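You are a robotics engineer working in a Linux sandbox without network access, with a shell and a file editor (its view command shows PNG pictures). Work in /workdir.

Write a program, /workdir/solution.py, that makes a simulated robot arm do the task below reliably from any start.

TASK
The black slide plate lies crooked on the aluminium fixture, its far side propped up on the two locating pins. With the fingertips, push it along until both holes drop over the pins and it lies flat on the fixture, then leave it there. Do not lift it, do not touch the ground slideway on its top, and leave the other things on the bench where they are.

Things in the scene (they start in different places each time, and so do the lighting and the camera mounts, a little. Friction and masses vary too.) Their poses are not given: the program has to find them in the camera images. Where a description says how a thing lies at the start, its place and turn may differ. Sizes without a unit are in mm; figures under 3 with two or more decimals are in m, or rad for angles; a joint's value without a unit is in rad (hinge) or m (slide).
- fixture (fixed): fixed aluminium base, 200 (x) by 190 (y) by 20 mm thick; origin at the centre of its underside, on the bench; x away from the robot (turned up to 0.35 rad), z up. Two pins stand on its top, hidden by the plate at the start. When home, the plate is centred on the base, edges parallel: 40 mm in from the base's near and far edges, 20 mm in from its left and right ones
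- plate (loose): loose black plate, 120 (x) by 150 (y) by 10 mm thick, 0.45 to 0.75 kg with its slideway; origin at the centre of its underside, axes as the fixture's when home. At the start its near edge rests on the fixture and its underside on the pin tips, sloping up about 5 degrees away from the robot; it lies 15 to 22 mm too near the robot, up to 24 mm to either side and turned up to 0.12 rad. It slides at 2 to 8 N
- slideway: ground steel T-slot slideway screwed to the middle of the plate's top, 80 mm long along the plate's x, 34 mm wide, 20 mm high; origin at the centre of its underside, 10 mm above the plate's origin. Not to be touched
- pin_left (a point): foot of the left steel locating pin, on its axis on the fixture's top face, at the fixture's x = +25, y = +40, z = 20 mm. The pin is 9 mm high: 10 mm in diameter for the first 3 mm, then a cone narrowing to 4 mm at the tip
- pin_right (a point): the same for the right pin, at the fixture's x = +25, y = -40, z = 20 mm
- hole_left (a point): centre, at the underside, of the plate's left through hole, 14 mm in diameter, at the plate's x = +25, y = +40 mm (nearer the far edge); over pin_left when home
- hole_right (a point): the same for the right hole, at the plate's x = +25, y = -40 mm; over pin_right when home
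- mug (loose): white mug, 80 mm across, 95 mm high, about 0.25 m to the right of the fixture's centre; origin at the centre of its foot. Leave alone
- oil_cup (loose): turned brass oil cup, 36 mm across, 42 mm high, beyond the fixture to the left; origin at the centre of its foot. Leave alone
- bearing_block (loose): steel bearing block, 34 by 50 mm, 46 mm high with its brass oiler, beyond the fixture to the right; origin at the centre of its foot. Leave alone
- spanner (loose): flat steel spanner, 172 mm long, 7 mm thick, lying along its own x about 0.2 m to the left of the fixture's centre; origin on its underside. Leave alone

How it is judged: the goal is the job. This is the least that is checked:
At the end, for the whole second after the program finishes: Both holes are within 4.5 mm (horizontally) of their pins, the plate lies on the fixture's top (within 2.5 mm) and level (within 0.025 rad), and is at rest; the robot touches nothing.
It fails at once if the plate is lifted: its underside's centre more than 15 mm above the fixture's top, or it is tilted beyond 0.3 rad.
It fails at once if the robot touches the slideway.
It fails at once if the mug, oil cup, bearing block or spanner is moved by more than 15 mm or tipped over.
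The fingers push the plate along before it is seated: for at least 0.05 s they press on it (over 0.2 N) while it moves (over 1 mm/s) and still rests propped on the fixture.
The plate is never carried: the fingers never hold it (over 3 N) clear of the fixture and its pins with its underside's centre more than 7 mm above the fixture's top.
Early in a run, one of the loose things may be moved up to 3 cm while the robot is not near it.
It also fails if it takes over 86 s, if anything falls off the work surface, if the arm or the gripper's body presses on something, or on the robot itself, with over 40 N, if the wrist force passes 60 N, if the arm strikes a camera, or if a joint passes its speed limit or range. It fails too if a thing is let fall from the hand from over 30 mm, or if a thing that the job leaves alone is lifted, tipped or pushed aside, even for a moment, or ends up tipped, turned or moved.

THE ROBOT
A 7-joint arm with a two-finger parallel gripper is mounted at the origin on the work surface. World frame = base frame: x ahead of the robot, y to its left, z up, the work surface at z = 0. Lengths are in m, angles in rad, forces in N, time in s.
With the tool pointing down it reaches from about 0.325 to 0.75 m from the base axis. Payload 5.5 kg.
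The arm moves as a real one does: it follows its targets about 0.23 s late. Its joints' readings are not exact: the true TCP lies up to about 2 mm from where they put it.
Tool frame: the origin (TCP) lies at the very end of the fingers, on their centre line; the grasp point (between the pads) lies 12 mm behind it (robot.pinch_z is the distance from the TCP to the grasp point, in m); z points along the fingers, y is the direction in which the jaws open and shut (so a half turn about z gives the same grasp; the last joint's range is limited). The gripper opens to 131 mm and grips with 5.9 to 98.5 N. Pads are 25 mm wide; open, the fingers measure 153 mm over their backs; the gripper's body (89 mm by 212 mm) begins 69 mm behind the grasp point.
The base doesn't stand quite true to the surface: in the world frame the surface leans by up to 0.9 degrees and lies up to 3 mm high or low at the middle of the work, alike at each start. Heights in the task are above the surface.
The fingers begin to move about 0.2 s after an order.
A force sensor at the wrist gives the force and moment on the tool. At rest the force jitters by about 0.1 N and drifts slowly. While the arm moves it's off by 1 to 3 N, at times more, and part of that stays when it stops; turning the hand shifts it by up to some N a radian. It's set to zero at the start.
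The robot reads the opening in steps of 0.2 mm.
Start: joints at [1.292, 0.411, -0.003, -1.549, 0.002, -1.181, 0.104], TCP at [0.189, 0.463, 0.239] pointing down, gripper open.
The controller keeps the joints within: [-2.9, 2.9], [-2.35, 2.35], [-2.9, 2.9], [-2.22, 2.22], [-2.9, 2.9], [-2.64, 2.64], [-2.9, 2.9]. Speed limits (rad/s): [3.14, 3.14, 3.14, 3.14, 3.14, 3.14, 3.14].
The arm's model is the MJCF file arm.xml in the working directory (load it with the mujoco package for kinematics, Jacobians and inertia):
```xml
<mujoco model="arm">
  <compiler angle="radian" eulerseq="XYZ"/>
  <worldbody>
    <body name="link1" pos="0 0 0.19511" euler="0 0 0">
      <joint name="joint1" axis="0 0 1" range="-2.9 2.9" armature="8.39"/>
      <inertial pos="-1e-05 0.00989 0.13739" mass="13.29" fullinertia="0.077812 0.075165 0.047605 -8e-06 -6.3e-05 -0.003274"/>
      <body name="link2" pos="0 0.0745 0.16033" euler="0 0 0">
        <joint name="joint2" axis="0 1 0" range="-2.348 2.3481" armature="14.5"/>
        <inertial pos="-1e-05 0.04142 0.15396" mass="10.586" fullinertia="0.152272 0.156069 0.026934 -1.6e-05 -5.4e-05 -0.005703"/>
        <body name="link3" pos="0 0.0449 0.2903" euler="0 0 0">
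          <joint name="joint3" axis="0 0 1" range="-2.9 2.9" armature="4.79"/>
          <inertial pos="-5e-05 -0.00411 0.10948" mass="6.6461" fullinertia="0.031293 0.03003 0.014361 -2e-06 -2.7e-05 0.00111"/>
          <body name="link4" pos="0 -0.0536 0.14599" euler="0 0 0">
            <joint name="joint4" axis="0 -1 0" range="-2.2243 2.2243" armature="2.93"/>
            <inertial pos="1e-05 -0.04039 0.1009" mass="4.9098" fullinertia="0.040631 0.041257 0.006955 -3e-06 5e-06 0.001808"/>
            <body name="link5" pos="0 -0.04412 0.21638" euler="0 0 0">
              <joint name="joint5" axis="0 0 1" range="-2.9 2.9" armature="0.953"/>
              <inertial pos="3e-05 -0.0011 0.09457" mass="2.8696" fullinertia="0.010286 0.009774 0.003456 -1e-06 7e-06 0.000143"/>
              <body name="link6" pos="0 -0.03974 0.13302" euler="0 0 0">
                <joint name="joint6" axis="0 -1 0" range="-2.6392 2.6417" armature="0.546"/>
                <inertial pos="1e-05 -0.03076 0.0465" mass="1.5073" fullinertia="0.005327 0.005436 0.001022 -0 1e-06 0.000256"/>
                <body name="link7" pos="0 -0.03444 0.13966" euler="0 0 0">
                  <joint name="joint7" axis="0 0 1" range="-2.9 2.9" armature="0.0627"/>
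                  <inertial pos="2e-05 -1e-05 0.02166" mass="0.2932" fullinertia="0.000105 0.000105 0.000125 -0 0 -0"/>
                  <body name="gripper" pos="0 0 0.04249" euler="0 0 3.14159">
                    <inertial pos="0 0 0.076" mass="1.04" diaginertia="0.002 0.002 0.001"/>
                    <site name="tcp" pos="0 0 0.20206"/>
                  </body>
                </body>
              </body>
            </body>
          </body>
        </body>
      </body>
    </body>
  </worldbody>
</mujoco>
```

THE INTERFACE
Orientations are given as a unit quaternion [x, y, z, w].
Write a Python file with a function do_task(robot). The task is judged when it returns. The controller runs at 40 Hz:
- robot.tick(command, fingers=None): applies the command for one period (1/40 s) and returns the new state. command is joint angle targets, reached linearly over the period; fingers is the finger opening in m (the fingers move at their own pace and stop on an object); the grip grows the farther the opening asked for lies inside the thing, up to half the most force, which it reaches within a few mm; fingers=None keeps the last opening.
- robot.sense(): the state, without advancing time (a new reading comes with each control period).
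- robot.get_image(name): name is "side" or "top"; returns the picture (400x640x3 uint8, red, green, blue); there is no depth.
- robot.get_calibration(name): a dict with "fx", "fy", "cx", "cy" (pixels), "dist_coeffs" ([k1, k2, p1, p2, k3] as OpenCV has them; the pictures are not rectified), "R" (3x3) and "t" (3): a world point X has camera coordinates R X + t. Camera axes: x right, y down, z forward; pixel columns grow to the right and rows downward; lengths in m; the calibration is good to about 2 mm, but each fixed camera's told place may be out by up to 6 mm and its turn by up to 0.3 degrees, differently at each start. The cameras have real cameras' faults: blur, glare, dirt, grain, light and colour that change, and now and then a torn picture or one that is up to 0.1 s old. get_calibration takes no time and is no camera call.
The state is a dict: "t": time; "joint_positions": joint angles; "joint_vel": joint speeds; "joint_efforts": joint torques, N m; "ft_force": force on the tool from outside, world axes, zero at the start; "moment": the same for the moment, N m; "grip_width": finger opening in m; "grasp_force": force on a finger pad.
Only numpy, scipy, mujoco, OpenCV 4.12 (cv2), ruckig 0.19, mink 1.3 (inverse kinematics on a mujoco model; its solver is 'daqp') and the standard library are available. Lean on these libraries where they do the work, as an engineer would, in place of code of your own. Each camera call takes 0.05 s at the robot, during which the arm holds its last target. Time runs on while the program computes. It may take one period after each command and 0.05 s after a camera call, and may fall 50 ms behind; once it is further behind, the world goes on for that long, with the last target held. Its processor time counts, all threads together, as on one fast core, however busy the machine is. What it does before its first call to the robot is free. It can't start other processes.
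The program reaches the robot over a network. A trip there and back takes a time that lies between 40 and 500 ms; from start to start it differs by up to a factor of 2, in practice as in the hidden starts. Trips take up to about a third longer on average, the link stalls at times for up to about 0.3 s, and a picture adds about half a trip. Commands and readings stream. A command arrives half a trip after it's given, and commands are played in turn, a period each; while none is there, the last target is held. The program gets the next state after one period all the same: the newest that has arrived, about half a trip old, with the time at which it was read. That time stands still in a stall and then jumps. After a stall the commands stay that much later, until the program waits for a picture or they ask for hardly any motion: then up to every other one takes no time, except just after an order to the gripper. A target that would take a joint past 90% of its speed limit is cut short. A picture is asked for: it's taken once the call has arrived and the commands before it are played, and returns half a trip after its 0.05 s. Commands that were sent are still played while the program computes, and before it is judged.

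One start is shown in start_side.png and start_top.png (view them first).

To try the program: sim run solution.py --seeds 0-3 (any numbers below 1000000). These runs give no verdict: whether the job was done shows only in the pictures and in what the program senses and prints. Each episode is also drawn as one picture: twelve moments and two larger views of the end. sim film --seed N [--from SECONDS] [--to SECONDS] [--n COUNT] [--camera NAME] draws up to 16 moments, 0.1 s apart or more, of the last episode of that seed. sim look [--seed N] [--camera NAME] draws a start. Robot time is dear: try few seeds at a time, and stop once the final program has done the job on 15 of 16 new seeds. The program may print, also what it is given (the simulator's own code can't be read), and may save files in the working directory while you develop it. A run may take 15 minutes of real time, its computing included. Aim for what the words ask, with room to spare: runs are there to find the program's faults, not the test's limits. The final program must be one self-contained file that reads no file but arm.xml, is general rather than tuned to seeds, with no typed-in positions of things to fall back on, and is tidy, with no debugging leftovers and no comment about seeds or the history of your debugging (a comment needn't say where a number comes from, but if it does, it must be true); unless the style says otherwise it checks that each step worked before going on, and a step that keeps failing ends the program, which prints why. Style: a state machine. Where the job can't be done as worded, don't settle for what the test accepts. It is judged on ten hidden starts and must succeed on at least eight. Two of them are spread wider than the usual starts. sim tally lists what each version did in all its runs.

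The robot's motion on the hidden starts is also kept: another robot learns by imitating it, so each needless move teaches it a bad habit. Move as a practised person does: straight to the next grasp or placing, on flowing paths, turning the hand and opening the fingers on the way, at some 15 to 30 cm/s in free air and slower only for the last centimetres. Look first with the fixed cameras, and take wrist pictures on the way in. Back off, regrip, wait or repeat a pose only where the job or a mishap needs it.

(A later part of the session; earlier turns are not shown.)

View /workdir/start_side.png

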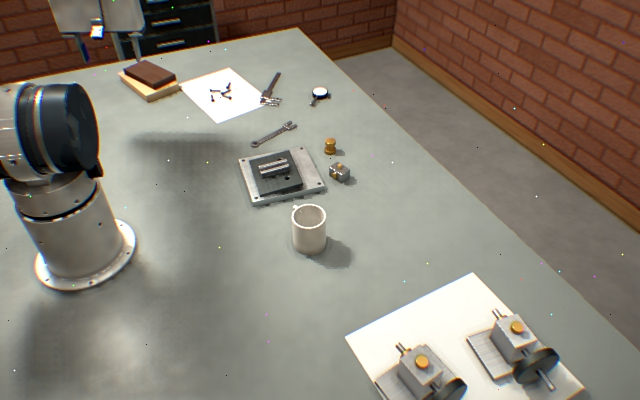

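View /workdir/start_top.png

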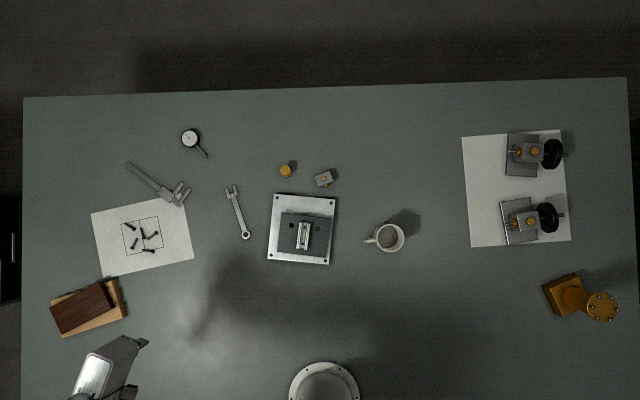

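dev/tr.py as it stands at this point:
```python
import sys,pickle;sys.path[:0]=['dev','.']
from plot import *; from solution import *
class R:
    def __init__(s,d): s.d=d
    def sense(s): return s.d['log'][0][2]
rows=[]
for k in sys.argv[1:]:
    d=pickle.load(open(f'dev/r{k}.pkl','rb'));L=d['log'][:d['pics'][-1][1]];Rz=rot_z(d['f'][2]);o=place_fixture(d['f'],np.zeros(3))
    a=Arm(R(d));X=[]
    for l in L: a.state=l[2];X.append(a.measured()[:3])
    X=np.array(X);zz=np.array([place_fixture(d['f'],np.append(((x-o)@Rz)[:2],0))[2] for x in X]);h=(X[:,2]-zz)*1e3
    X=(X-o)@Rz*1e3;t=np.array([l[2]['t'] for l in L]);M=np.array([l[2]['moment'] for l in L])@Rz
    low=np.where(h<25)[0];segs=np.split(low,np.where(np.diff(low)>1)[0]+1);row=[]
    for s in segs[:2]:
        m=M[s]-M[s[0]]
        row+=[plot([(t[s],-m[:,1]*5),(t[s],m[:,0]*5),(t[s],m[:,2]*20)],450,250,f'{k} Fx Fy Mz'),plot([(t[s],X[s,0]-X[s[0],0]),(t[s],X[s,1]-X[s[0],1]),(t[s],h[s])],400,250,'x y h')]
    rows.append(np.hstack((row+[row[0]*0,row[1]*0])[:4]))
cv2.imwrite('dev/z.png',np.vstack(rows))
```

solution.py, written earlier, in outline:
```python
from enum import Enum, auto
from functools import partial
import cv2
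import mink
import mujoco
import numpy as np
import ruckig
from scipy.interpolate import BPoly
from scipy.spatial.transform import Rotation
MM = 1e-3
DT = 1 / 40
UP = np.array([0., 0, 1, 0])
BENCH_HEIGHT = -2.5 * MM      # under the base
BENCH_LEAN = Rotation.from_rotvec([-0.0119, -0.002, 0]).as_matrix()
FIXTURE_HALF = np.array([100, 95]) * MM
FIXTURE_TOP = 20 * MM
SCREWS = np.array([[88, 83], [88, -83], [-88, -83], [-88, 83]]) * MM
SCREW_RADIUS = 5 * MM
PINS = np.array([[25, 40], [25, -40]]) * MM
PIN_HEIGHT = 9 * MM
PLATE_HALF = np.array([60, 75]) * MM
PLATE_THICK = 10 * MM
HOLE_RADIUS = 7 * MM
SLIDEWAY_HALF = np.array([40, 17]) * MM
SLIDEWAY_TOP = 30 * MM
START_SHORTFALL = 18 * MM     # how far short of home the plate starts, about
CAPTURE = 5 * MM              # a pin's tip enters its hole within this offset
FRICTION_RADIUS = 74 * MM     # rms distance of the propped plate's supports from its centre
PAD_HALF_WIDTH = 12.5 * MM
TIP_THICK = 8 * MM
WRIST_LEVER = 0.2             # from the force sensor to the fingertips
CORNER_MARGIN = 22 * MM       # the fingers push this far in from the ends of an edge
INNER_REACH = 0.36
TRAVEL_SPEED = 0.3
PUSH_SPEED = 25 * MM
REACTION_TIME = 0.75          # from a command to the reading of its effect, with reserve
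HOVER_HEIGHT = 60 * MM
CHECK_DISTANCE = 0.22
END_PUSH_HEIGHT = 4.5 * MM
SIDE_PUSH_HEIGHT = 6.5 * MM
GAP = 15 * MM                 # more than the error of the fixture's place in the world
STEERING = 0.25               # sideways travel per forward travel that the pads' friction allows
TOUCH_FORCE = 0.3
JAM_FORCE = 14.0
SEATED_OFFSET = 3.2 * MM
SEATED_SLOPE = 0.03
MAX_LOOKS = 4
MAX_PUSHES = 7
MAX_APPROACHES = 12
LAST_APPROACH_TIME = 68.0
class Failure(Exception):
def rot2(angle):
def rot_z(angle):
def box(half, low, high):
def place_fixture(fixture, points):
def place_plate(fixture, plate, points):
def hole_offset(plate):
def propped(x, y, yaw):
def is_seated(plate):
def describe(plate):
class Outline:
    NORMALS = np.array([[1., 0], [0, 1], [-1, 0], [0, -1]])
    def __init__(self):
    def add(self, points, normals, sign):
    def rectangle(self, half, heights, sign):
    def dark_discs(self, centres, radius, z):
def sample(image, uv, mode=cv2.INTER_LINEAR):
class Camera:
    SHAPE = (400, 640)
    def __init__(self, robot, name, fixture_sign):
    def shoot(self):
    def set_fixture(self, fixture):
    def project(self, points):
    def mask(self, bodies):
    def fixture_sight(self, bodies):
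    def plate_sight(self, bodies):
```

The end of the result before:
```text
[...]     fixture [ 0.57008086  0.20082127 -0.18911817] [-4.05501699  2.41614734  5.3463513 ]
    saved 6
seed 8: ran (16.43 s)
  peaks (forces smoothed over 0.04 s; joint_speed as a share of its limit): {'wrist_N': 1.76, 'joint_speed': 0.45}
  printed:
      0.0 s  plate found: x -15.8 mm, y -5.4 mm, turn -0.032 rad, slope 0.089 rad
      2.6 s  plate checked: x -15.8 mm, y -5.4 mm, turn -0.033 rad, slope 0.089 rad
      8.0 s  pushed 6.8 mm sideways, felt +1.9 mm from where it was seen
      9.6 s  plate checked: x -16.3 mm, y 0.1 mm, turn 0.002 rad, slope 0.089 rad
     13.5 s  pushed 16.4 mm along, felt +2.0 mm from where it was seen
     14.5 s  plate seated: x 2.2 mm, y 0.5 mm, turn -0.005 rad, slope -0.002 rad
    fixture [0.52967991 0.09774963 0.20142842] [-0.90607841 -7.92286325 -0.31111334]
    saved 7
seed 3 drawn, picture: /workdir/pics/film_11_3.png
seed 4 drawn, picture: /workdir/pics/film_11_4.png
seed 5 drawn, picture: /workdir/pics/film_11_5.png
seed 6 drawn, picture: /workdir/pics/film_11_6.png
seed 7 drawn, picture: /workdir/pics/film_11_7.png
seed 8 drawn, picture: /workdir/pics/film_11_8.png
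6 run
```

```bash
cd /workdir; python dev/tr.py 2 5 3 4 6 7; python dev/ov.py 2 5 3 4 6 7
```

View /workdir/dev/z.png

View /workdir/dev/z2.png

```text
2 start [-20.4  -3.1 -85.1  84.7] side-top [ 2.8 -0.4  2. ]
   top  0 [-20.3  -3.1 -84.9  85.2] [0.5 0.3 7.3 2. ] q 0.69 sc 1.23 vis 1.00
   side 0 [-22.7  -3.6 -85.   83.4] [0.3 0.4 6.2 2. ] q 0.91 sc 1.22 vis 1.00
   top  99 [-20.2  -3.1 -84.   85.2] [0.4 0.3 7.1 2. ] q 0.70 sc 1.23 vis 1.00
   top  257 [ 1.4  0.2 -3.4 -1.8] [ 0.6  0.3  7.2 28.3] q 0.67 sc 1.14 vis 1.00
   side 257 [ -0.4   0.1  -5.7 -11.3] [ 0.5  0.9  8.1 13. ] q 0.88 sc 1.12 vis 0.93
5 start [-18.1  -6.2   1.4  87.2] side-top [-5.  -9.4 11. ]
   top  0 [-18.1  -6.2   1.4  87.1] [0.3 0.3 6.6 2. ] q 0.89 sc 1.20 vis 1.00
   side 0 [-16.9  -4.1  -7.2  87. ] [0.3 0.6 7.  2. ] q 0.85 sc 1.04 vis 1.00
   top  87 [-18.1  -6.4   0.4  87. ] [0.3 0.3 6.8 2. ] q 0.87 sc 1.16 vis 1.00
   top  360 [-18.2  -0.1  -3.6  87. ] [0.3 0.3 6.4 2. ] q 0.87 sc 1.14 vis 1.00
   top  530 [ 1.5 -0.1 -2.9  3. ] [ 0.4  0.4  6.4 25.9] q 0.87 sc 1.17 vis 1.00
   side 530 [ 3.4  3.7  1.2 -4.3] [ 0.4  1.1  8.5 12.6] q 0.81 sc 1.02 vis 1.00
   top  842 [-1.2  0.3 -6.   2.5] [ 0.4  0.4  6.6 26.1] q 0.83 sc 1.13 vis 1.00
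   side 842 [ 1.1  3.4 -9.4 -6.3] [ 0.3  1.1  8.1 12.7] q 0.80 sc 1.01 vis 1.00
3 start [ -21.2   -5.6 -110.7   85.5] side-top [-2.6  1.3 12.5]
   top  0 [ -21.2   -5.6 -110.7   84.6] [0.5 0.4 7.2 2. ] q 0.65 sc 1.21 vis 1.00
   side 0 [ -20.5   -2.4 -107.1   84.6] [0.3 0.6 7.3 2. ] q 0.81 sc 1.09 vis 1.00
   top  74 [ -21.3   -5.7 -113.2   84.6] [0.5 0.3 7.4 2. ] q 0.70 sc 1.21 vis 1.00
   top  333 [-22.9  -1.3 -52.6  82.9] [0.4 0.3 6.8 2. ] q 0.80 sc 1.22 vis 1.00
   top  493 [ 1.5 -0.8 -3.2 -6.8] [ 0.4  0.4  6.5 28.2] q 0.87 sc 1.27 vis 1.00
   side 493 [ 1.7  2.7 -6.9 -3.8] [ 0.4  1.   8.5 12.8] q 0.83 sc 1.15 vis 1.00
4 start [-14.5   6.3 -41.4  89.7] side-top [1.4 6.5 1.2]
   top  0 [-14.5   6.3 -41.4  90.2] [0.3 0.3 5.9 2. ] q 0.91 sc 1.27 vis 1.00
   side 0 [-12.9   7.4 -43.8  90.2] [0.3 0.6 6.8 2. ] q 0.70 sc 1.04 vis 1.00
   top  85 [-14.3   6.5 -40.6  90.2] [0.3 0.3 6.6 2. ] q 0.90 sc 1.05 vis 0.78
   top  273 [-14.3  -0.5  -6.   90.4] [0.3 0.3 5.9 2. ] q 0.85 sc 1.09 vis 1.00
   top  453 [ 2.8 -0.  -6.5 19.9] [ 0.5  0.3  6.  25.5] q 0.87 sc 1.09 vis 1.00
   side 453 [  4.5   1.1   5.4 -11.2] [ 0.5  1.2  9.1 15.8] q 0.73 sc 1.03 vis 0.94
6 start [-21.   17.4  77.3  84.7] side-top [-4.1  2.4  5.3]
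   top  0 [-21.   17.4  77.4  84.7] [0.3 0.3 6.  2. ] q 0.80 sc 1.30 vis 1.00
   side 0 [-19.6  20.1  74.6  86.1] [0.4 0.6 8.3 2. ] q 0.72 sc 1.02 vis 1.00
   top  82 [-20.9  17.4  76.5  84.7] [0.4 0.3 6.4 2. ] q 0.78 sc 1.16 vis 0.93
   top  254 [-21.1  -1.5  -3.9  86.4] [0.5 0.3 7.3 2. ] q 0.67 sc 1.12 vis 1.00
   top  417 [  0.2   0.5   0.7 -20.9] [ 0.5  0.4  7.2 27.2] q 0.80 sc 1.19 vis 1.00
   side 417 [ 0.7  3.6 -1.7 -5.4] [ 0.4  1.1  7.8 11.2] q 0.78 sc 1.02 vis 1.00
7 start [-15.8  -5.4 -32.1  88.8] side-top [-0.9 -7.9 -0.3]
   top  0 [-15.8  -5.4 -32.1  89. ] [0.3 0.3 6.2 2. ] q 0.80 sc 1.21 vis 1.00
   side 0 [-16.   -5.1 -36.1  88.7] [0.3 0.4 7.1 2. ] q 0.85 sc 1.19 vis 1.00
   top  85 [-15.8  -5.4 -32.5  89. ] [0.3 0.3 6.1 2. ] q 0.83 sc 1.21 vis 1.00
   top  348 [-16.3   0.1   1.8  89. ] [0.3 0.3 6.  2. ] q 0.89 sc 1.18 vis 1.00
   top  533 [ 2.3  0.4 -5.7 10.9] [ 0.4  0.3  6.1 26.1] q 0.83 sc 1.17 vis 1.00
   side 533 [ 2.3  1.  -3.4 -7.1] [ 0.6  1.1  9.1 12.8] q 0.73 sc 0.93 vis 0.91
```

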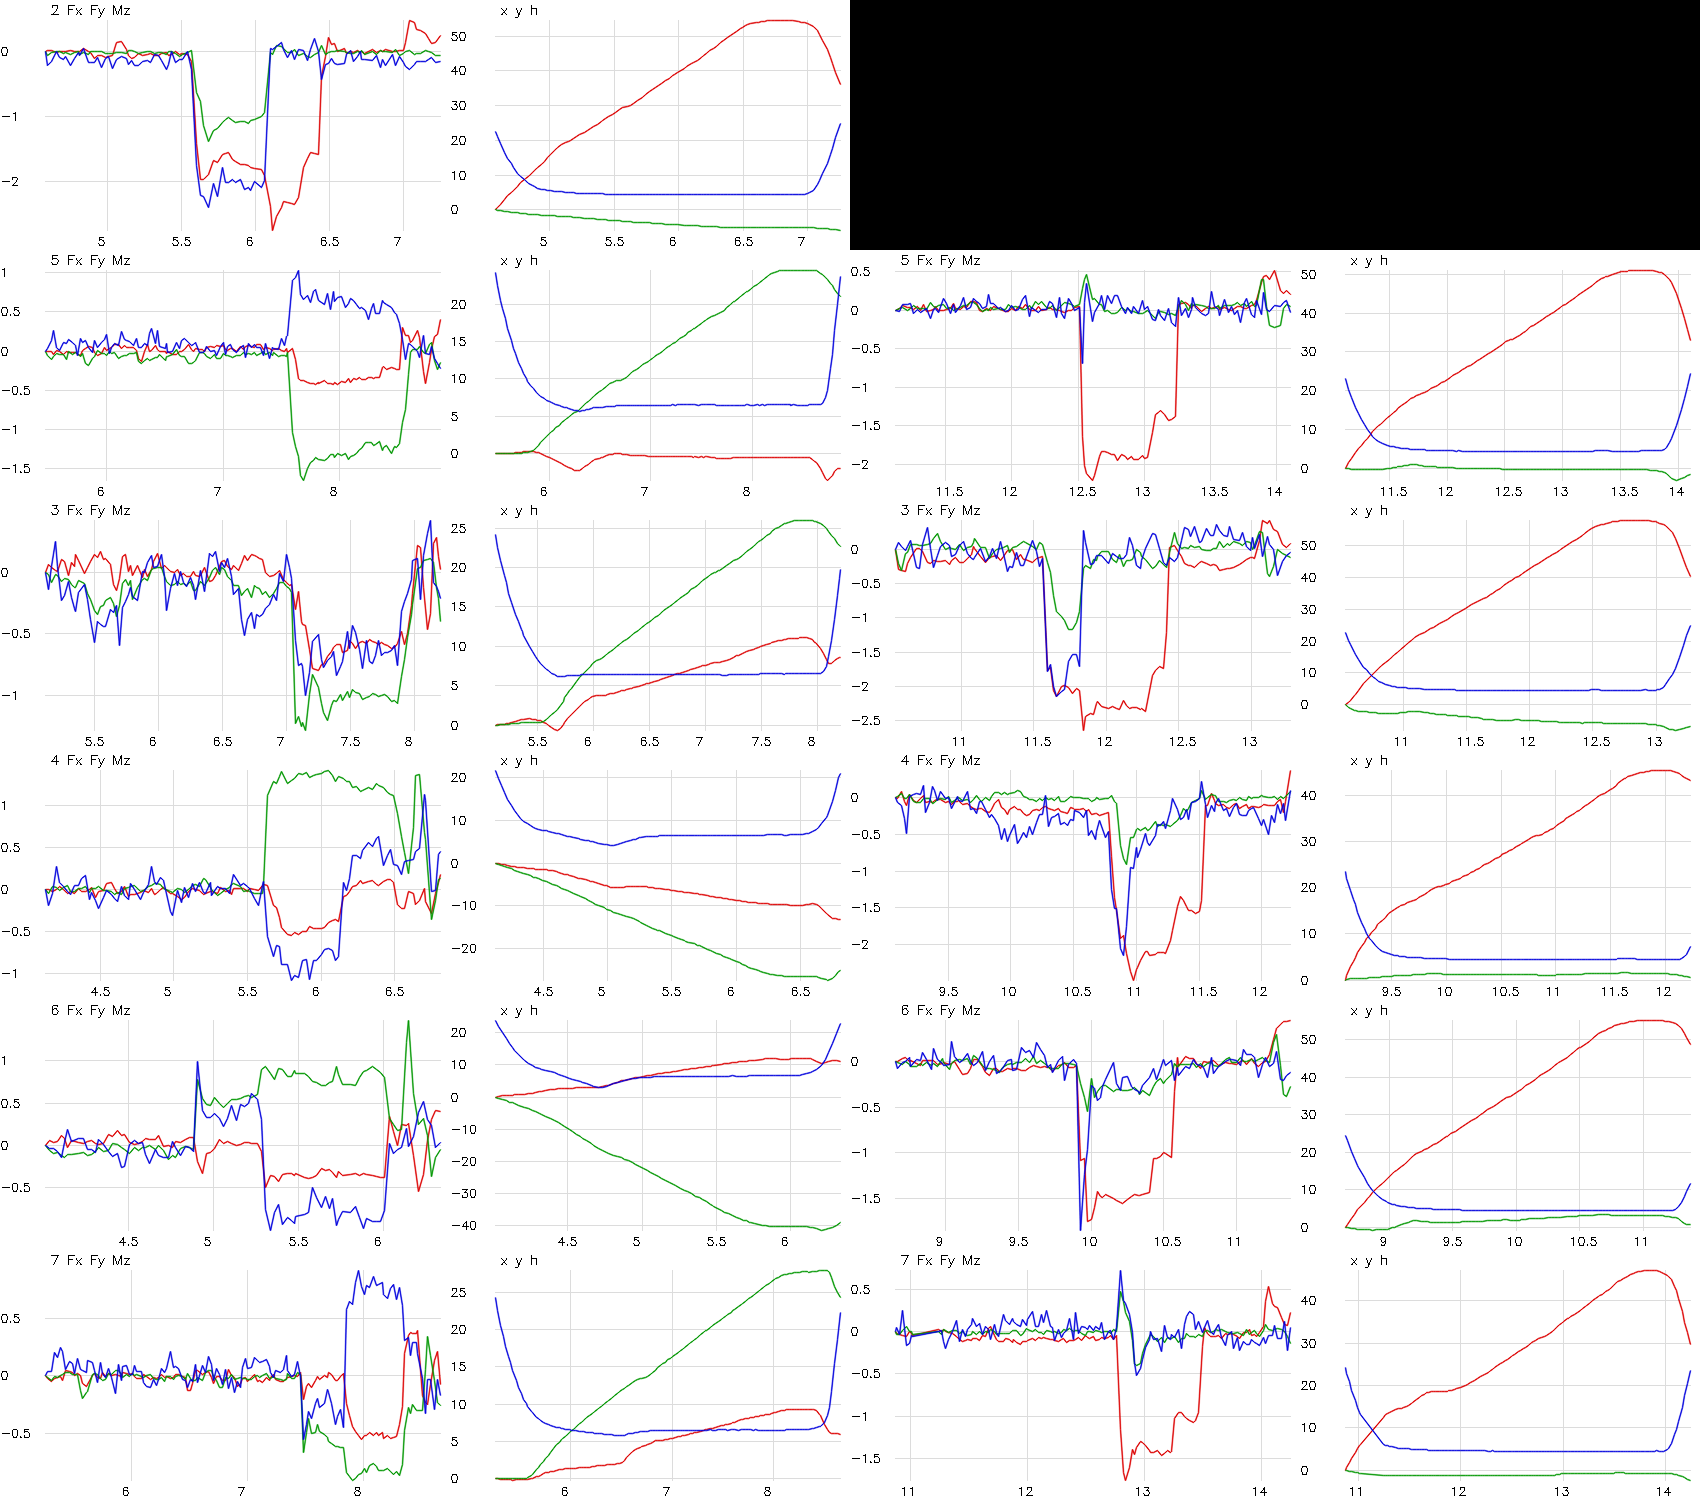

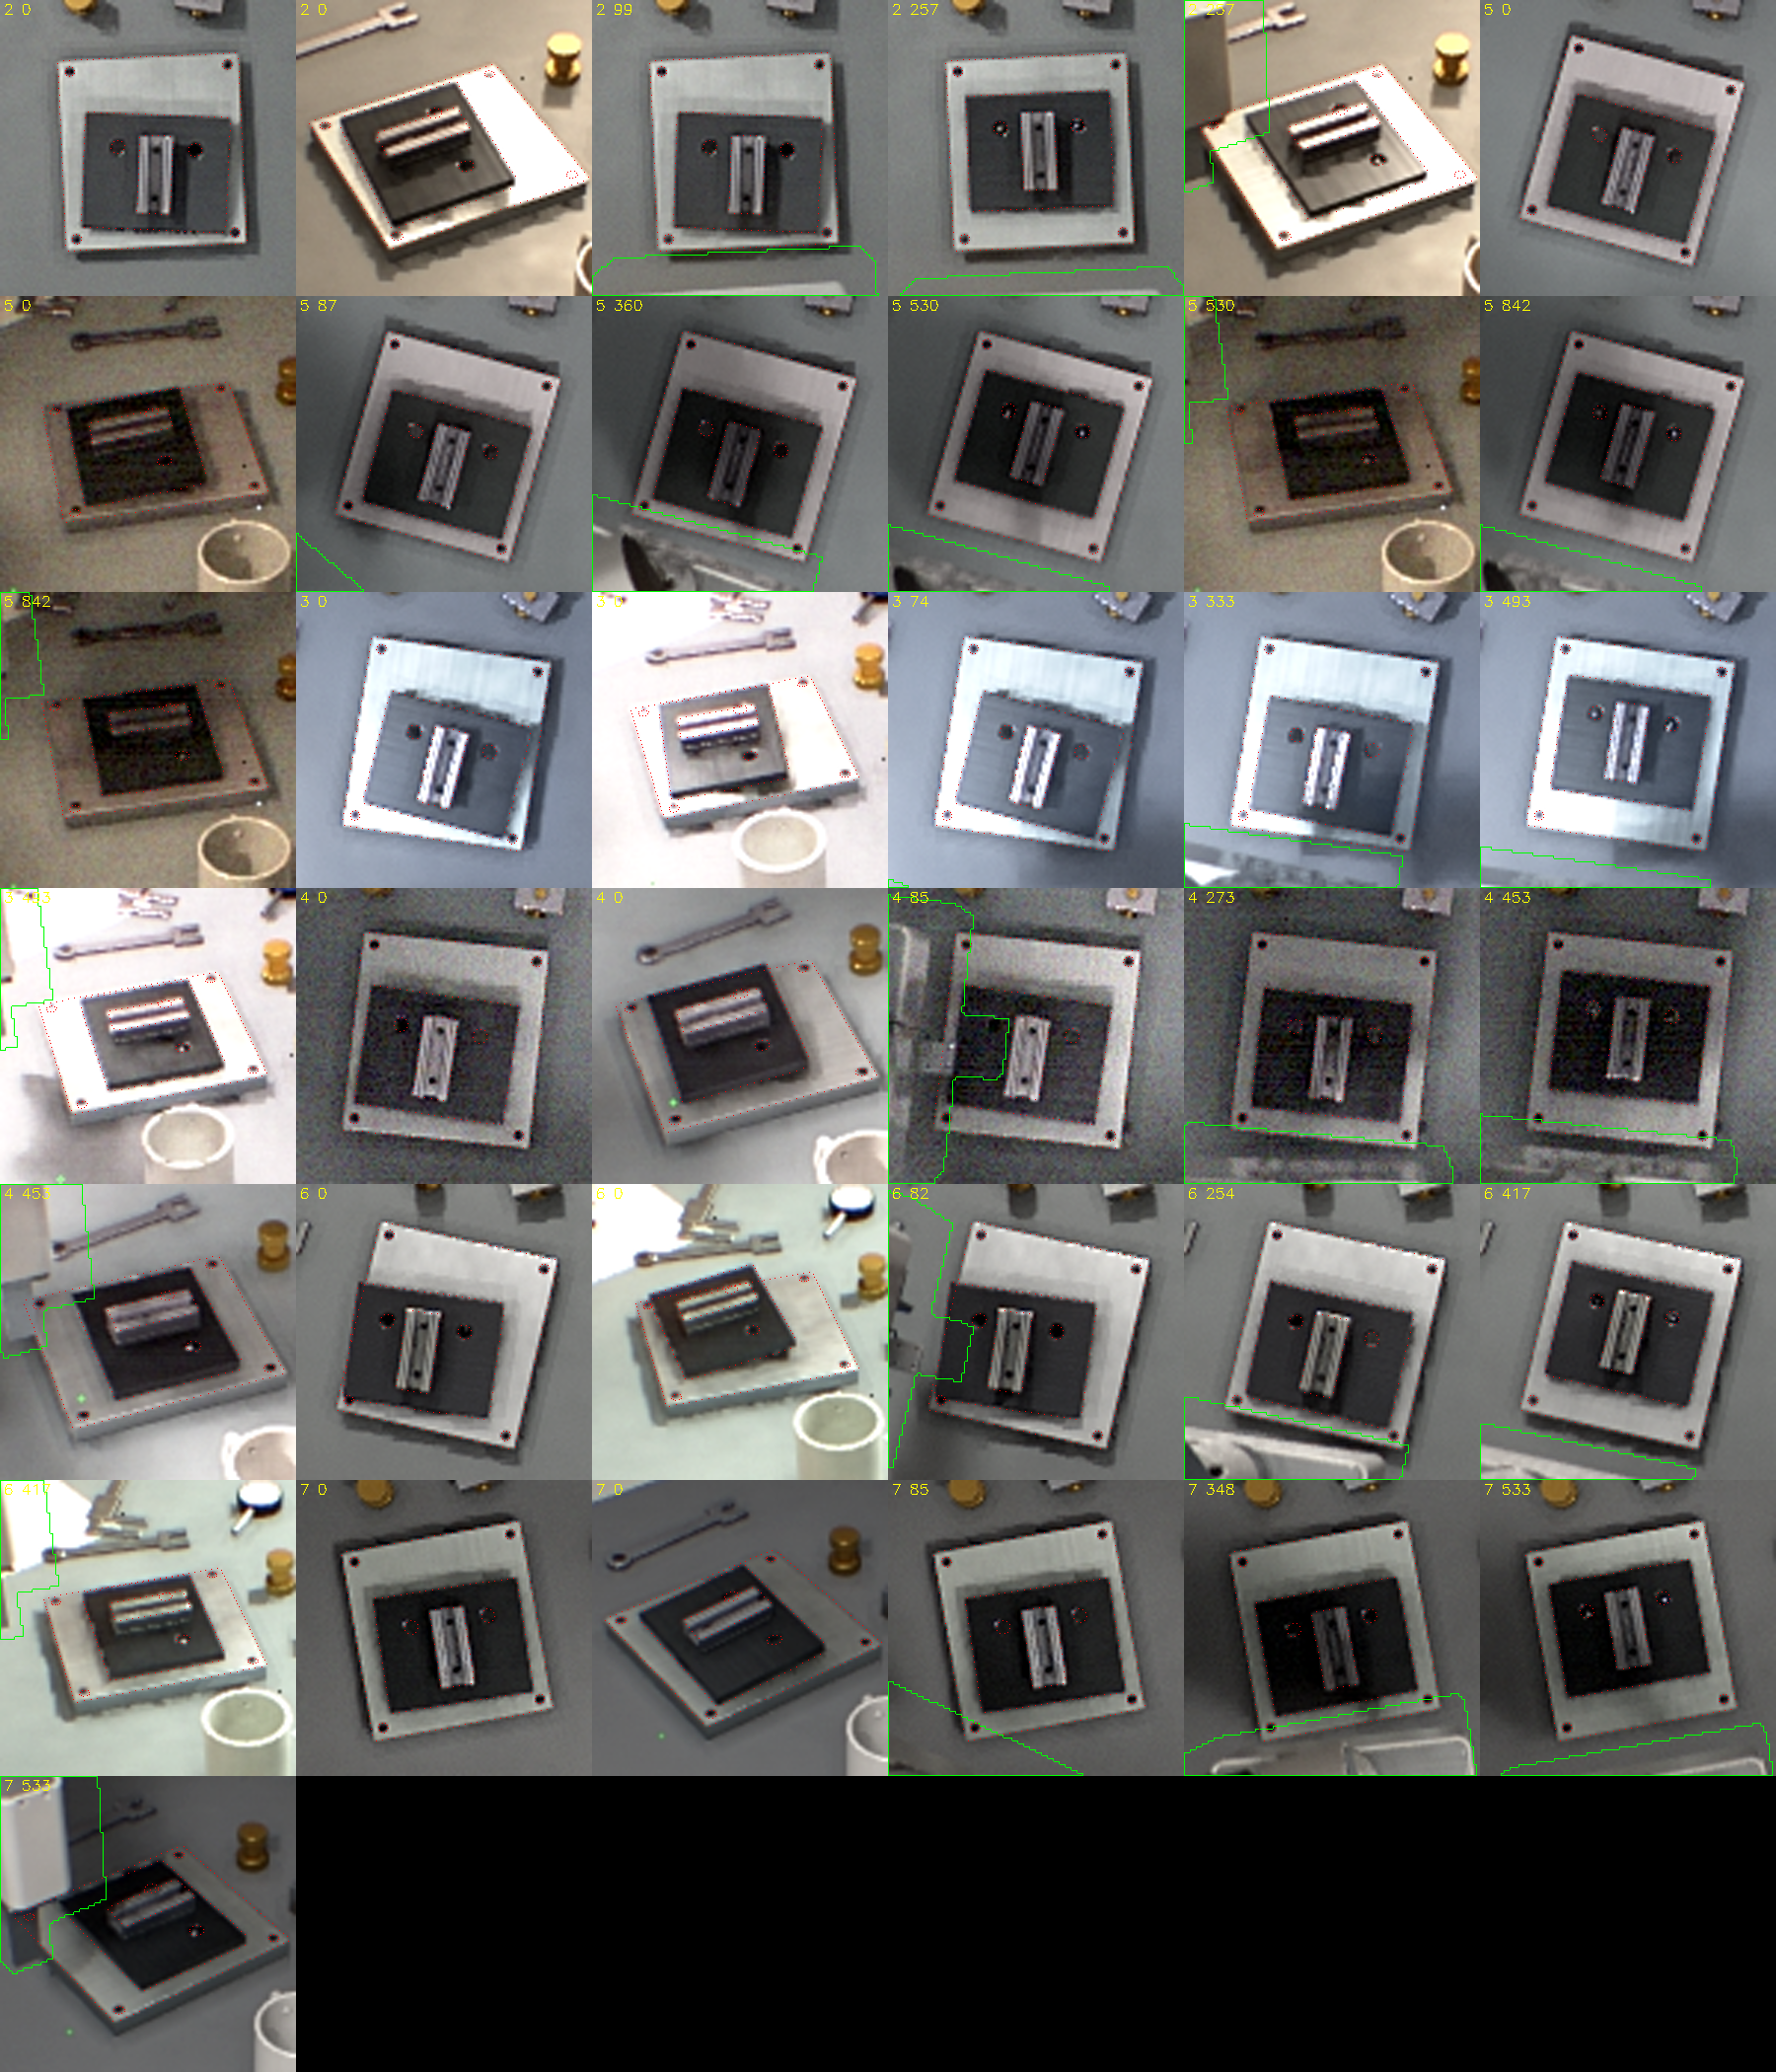

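```bash
cd /workdir; cat > dev/t3.py <<'E'
import sys,pickle,glob;sys.path[:0]=['dev','.']
from solution import *
np.set_printoptions(precision=2,suppress=True,linewidth=160)
class R:
    def __init__(s,d): s.d=d
    def get_calibration(s,n): return s.d['cal'][n]
    def get_image(s,n): return s.im[n]
    def sense(s): return s.d['log'][0][2]
for k in range(8):
    d=pickle.load(open(f'dev/r{k}.pkl','rb'));r=R(d);E=Eyes(r)
    r.im={n:next(p[2] for p in d['pics'] if p[0]==n) for n in('top','side')}
    p0=E.find_scene(d['pics'][0][3]);c=E.side;c.set_fixture(E.top.fixture)
    for n,i,im,B,ex in d['pics']:
        if n!='side':continue
        r.im[n]=im;c.shoot();S=[c.plate_sight(B)];ex=(p0 if i==0 else np.zeros(4)).copy();out=[]
        for sl in (0,.045,.09):
            ex[3]=sl;ro,sc=search(S,ex,26*MM,0);p,sd,q=refine(S,ro,(.01,.01,.02,.1));out+=[p[3]*1e3,sd[3]*1e3,q,sc]
        print(k,i,np.array(out))
print('touch')
for k in range(8):
    d=pickle.load(open(f'dev/r{k}.pkl','rb'));L=d['log'][:d['pics'][-1][1]];Rz=rot_z(d['f'][2]);a=Arm(R(d));X=[]
    for l in L: a.state=l[2];X.append(a.measured())
    X=np.array(X);T=np.array([l[0] for l in L]);t=np.array([l[2]['t'] for l in L]);M=np.array([l[2]['moment'] for l in L])@Rz
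    F=np.c_[-M[:,1],M[:,0]]*5;low=np.where((X[:,2]<.032)&(T[:,2]<.028))[0]
    for s in np.split(low,np.where(np.diff(low)>1)[0]+1):
        v=(T[s[len(s)//2]]-T[s[0]])[:3]@Rz;ax=abs(v[:2]).argmax();g=-F[:,ax]*np.sign(v[ax]);o=[]
        for W in (6,12,24):
            m=np.array([g[i:i+3].min()-np.median(g[i-W-1:i-1]) for i in s]);j=np.argmax(m>.33);o+=[m[:j-2].max(),m[j:j+3].max()]
        print(k,ax,np.array(o))
E
python dev/t3.py
rm pics/look*; for s in $(seq 100 147); do sim look --seed $s --camera top; done > dev/looks.txt; python -c "
import cv2,numpy as np
I=[cv2.resize(cv2.imread(l.split()[-1])[150:310,210:390],None,fx=1.25,fy=1.25) for l in open('dev/looks.txt')]
cv2.imwrite('dev/z.png',np.vstack([np.hstack(I[i:i+8]) for i in range(0,48,8)]))"
```

View /workdir/dev/z.png

```text
0 0 [-36.03  16.15   0.52   0.54  91.86  13.14   0.7    0.7   93.51  13.2    0.7    0.83]
0 262 [-1.59 13.03  0.71  0.68  0.   13.17  0.71  0.72  2.22 13.4   0.71  0.65]
1 0 [66.24 17.64  0.39  0.32 69.   17.46  0.39  0.38 71.61 17.37  0.39  0.4 ]
1 451 [15.   17.61  0.52  0.73 20.05 17.57  0.5   0.75 27.52 18.19  0.52  0.7 ]
2 0 [67.35 12.16  0.93  1.09 69.76 12.02  0.93  1.2  72.34 11.89  0.94  1.22]
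2 257 [-13.61  13.42   0.88   1.11 -10.53  13.51   0.88   1.06  -6.91  13.31   0.88   0.92]
3 0 [75.85 14.12  0.81  0.98 80.9  14.08  0.81  1.08 84.13 13.98  0.81  1.1 ]
3 493 [-3.85 13.3   0.85  1.17 -0.51 13.25  0.85  1.15  2.32 13.27  0.85  1.04]
4 0 [83.05 15.34  0.69  0.93 85.61 15.22  0.69  1.04 89.73 15.44  0.7   1.07]
4 453 [-29.52  16.61   0.71   1.03  -8.23  17.52   0.71   1.01  -1.65  17.45   0.69   0.94]
5 0 [69.73 13.5   0.89  0.97 72.35 13.49  0.87  1.03 74.96 13.52  0.87  1.03]
5 530 [-3.32 13.    0.81  1.01 -1.34 13.11  0.81  0.99  1.45 13.27  0.81  0.92]
5 842 [-6.72 13.05  0.8   1.01 -4.77 13.22  0.8   1.   -1.91 13.43  0.8   0.95]
6 0 [75.02 11.86  0.72  0.98 76.35 11.77  0.72  1.02 77.01 11.82  0.72  1.01]
6 417 [-5.69 11.44  0.78  1.01 -4.51 11.44  0.78  1.   -3.3  11.47  0.78  0.91]
7 0 [76.5  10.44  0.87  0.95 77.41 10.42  0.87  1.11 78.25 10.41  0.87  1.18]
7 533 [-8.75 13.24  0.73  0.94 -6.66 13.13  0.73  0.92 -3.14 13.37  0.69  0.85]
touch
0 0 [0.15 2.28 0.09 2.28 0.08 2.29]
1 1 [0.03 1.24 0.03 1.24 0.03 1.23]
1 0 [0.04 1.62 0.05 1.62 0.07 1.62]
2 0 [0.06 1.92 0.07 1.92 0.06 1.92]
3 1 [0.17 1.1  0.2  1.08 0.22 1.09]
3 0 [0.09 1.86 0.1  1.88 0.02 1.89]
4 1 [0.05 1.29 0.08 1.27 0.05 1.26]
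4 0 [0.08 1.33 0.09 1.34 0.1  1.37]
5 1 [0.08 1.28 0.09 1.3  0.08 1.29]
5 0 [0.05 2.12 0.02 2.13 0.01 2.13]
5 0 [0.08 1.01 0.09 1.   0.1  1.01]
6 1 [0.05 0.56 0.07 0.51 0.07 0.53]
6 0 [0.07 1.55 0.07 1.54 0.08 1.53]
7 1 [0.15 0.37 0.14 0.35 0.13 0.35]
7 0 [0.1  1.53 0.06 1.53 0.05 1.51]
```

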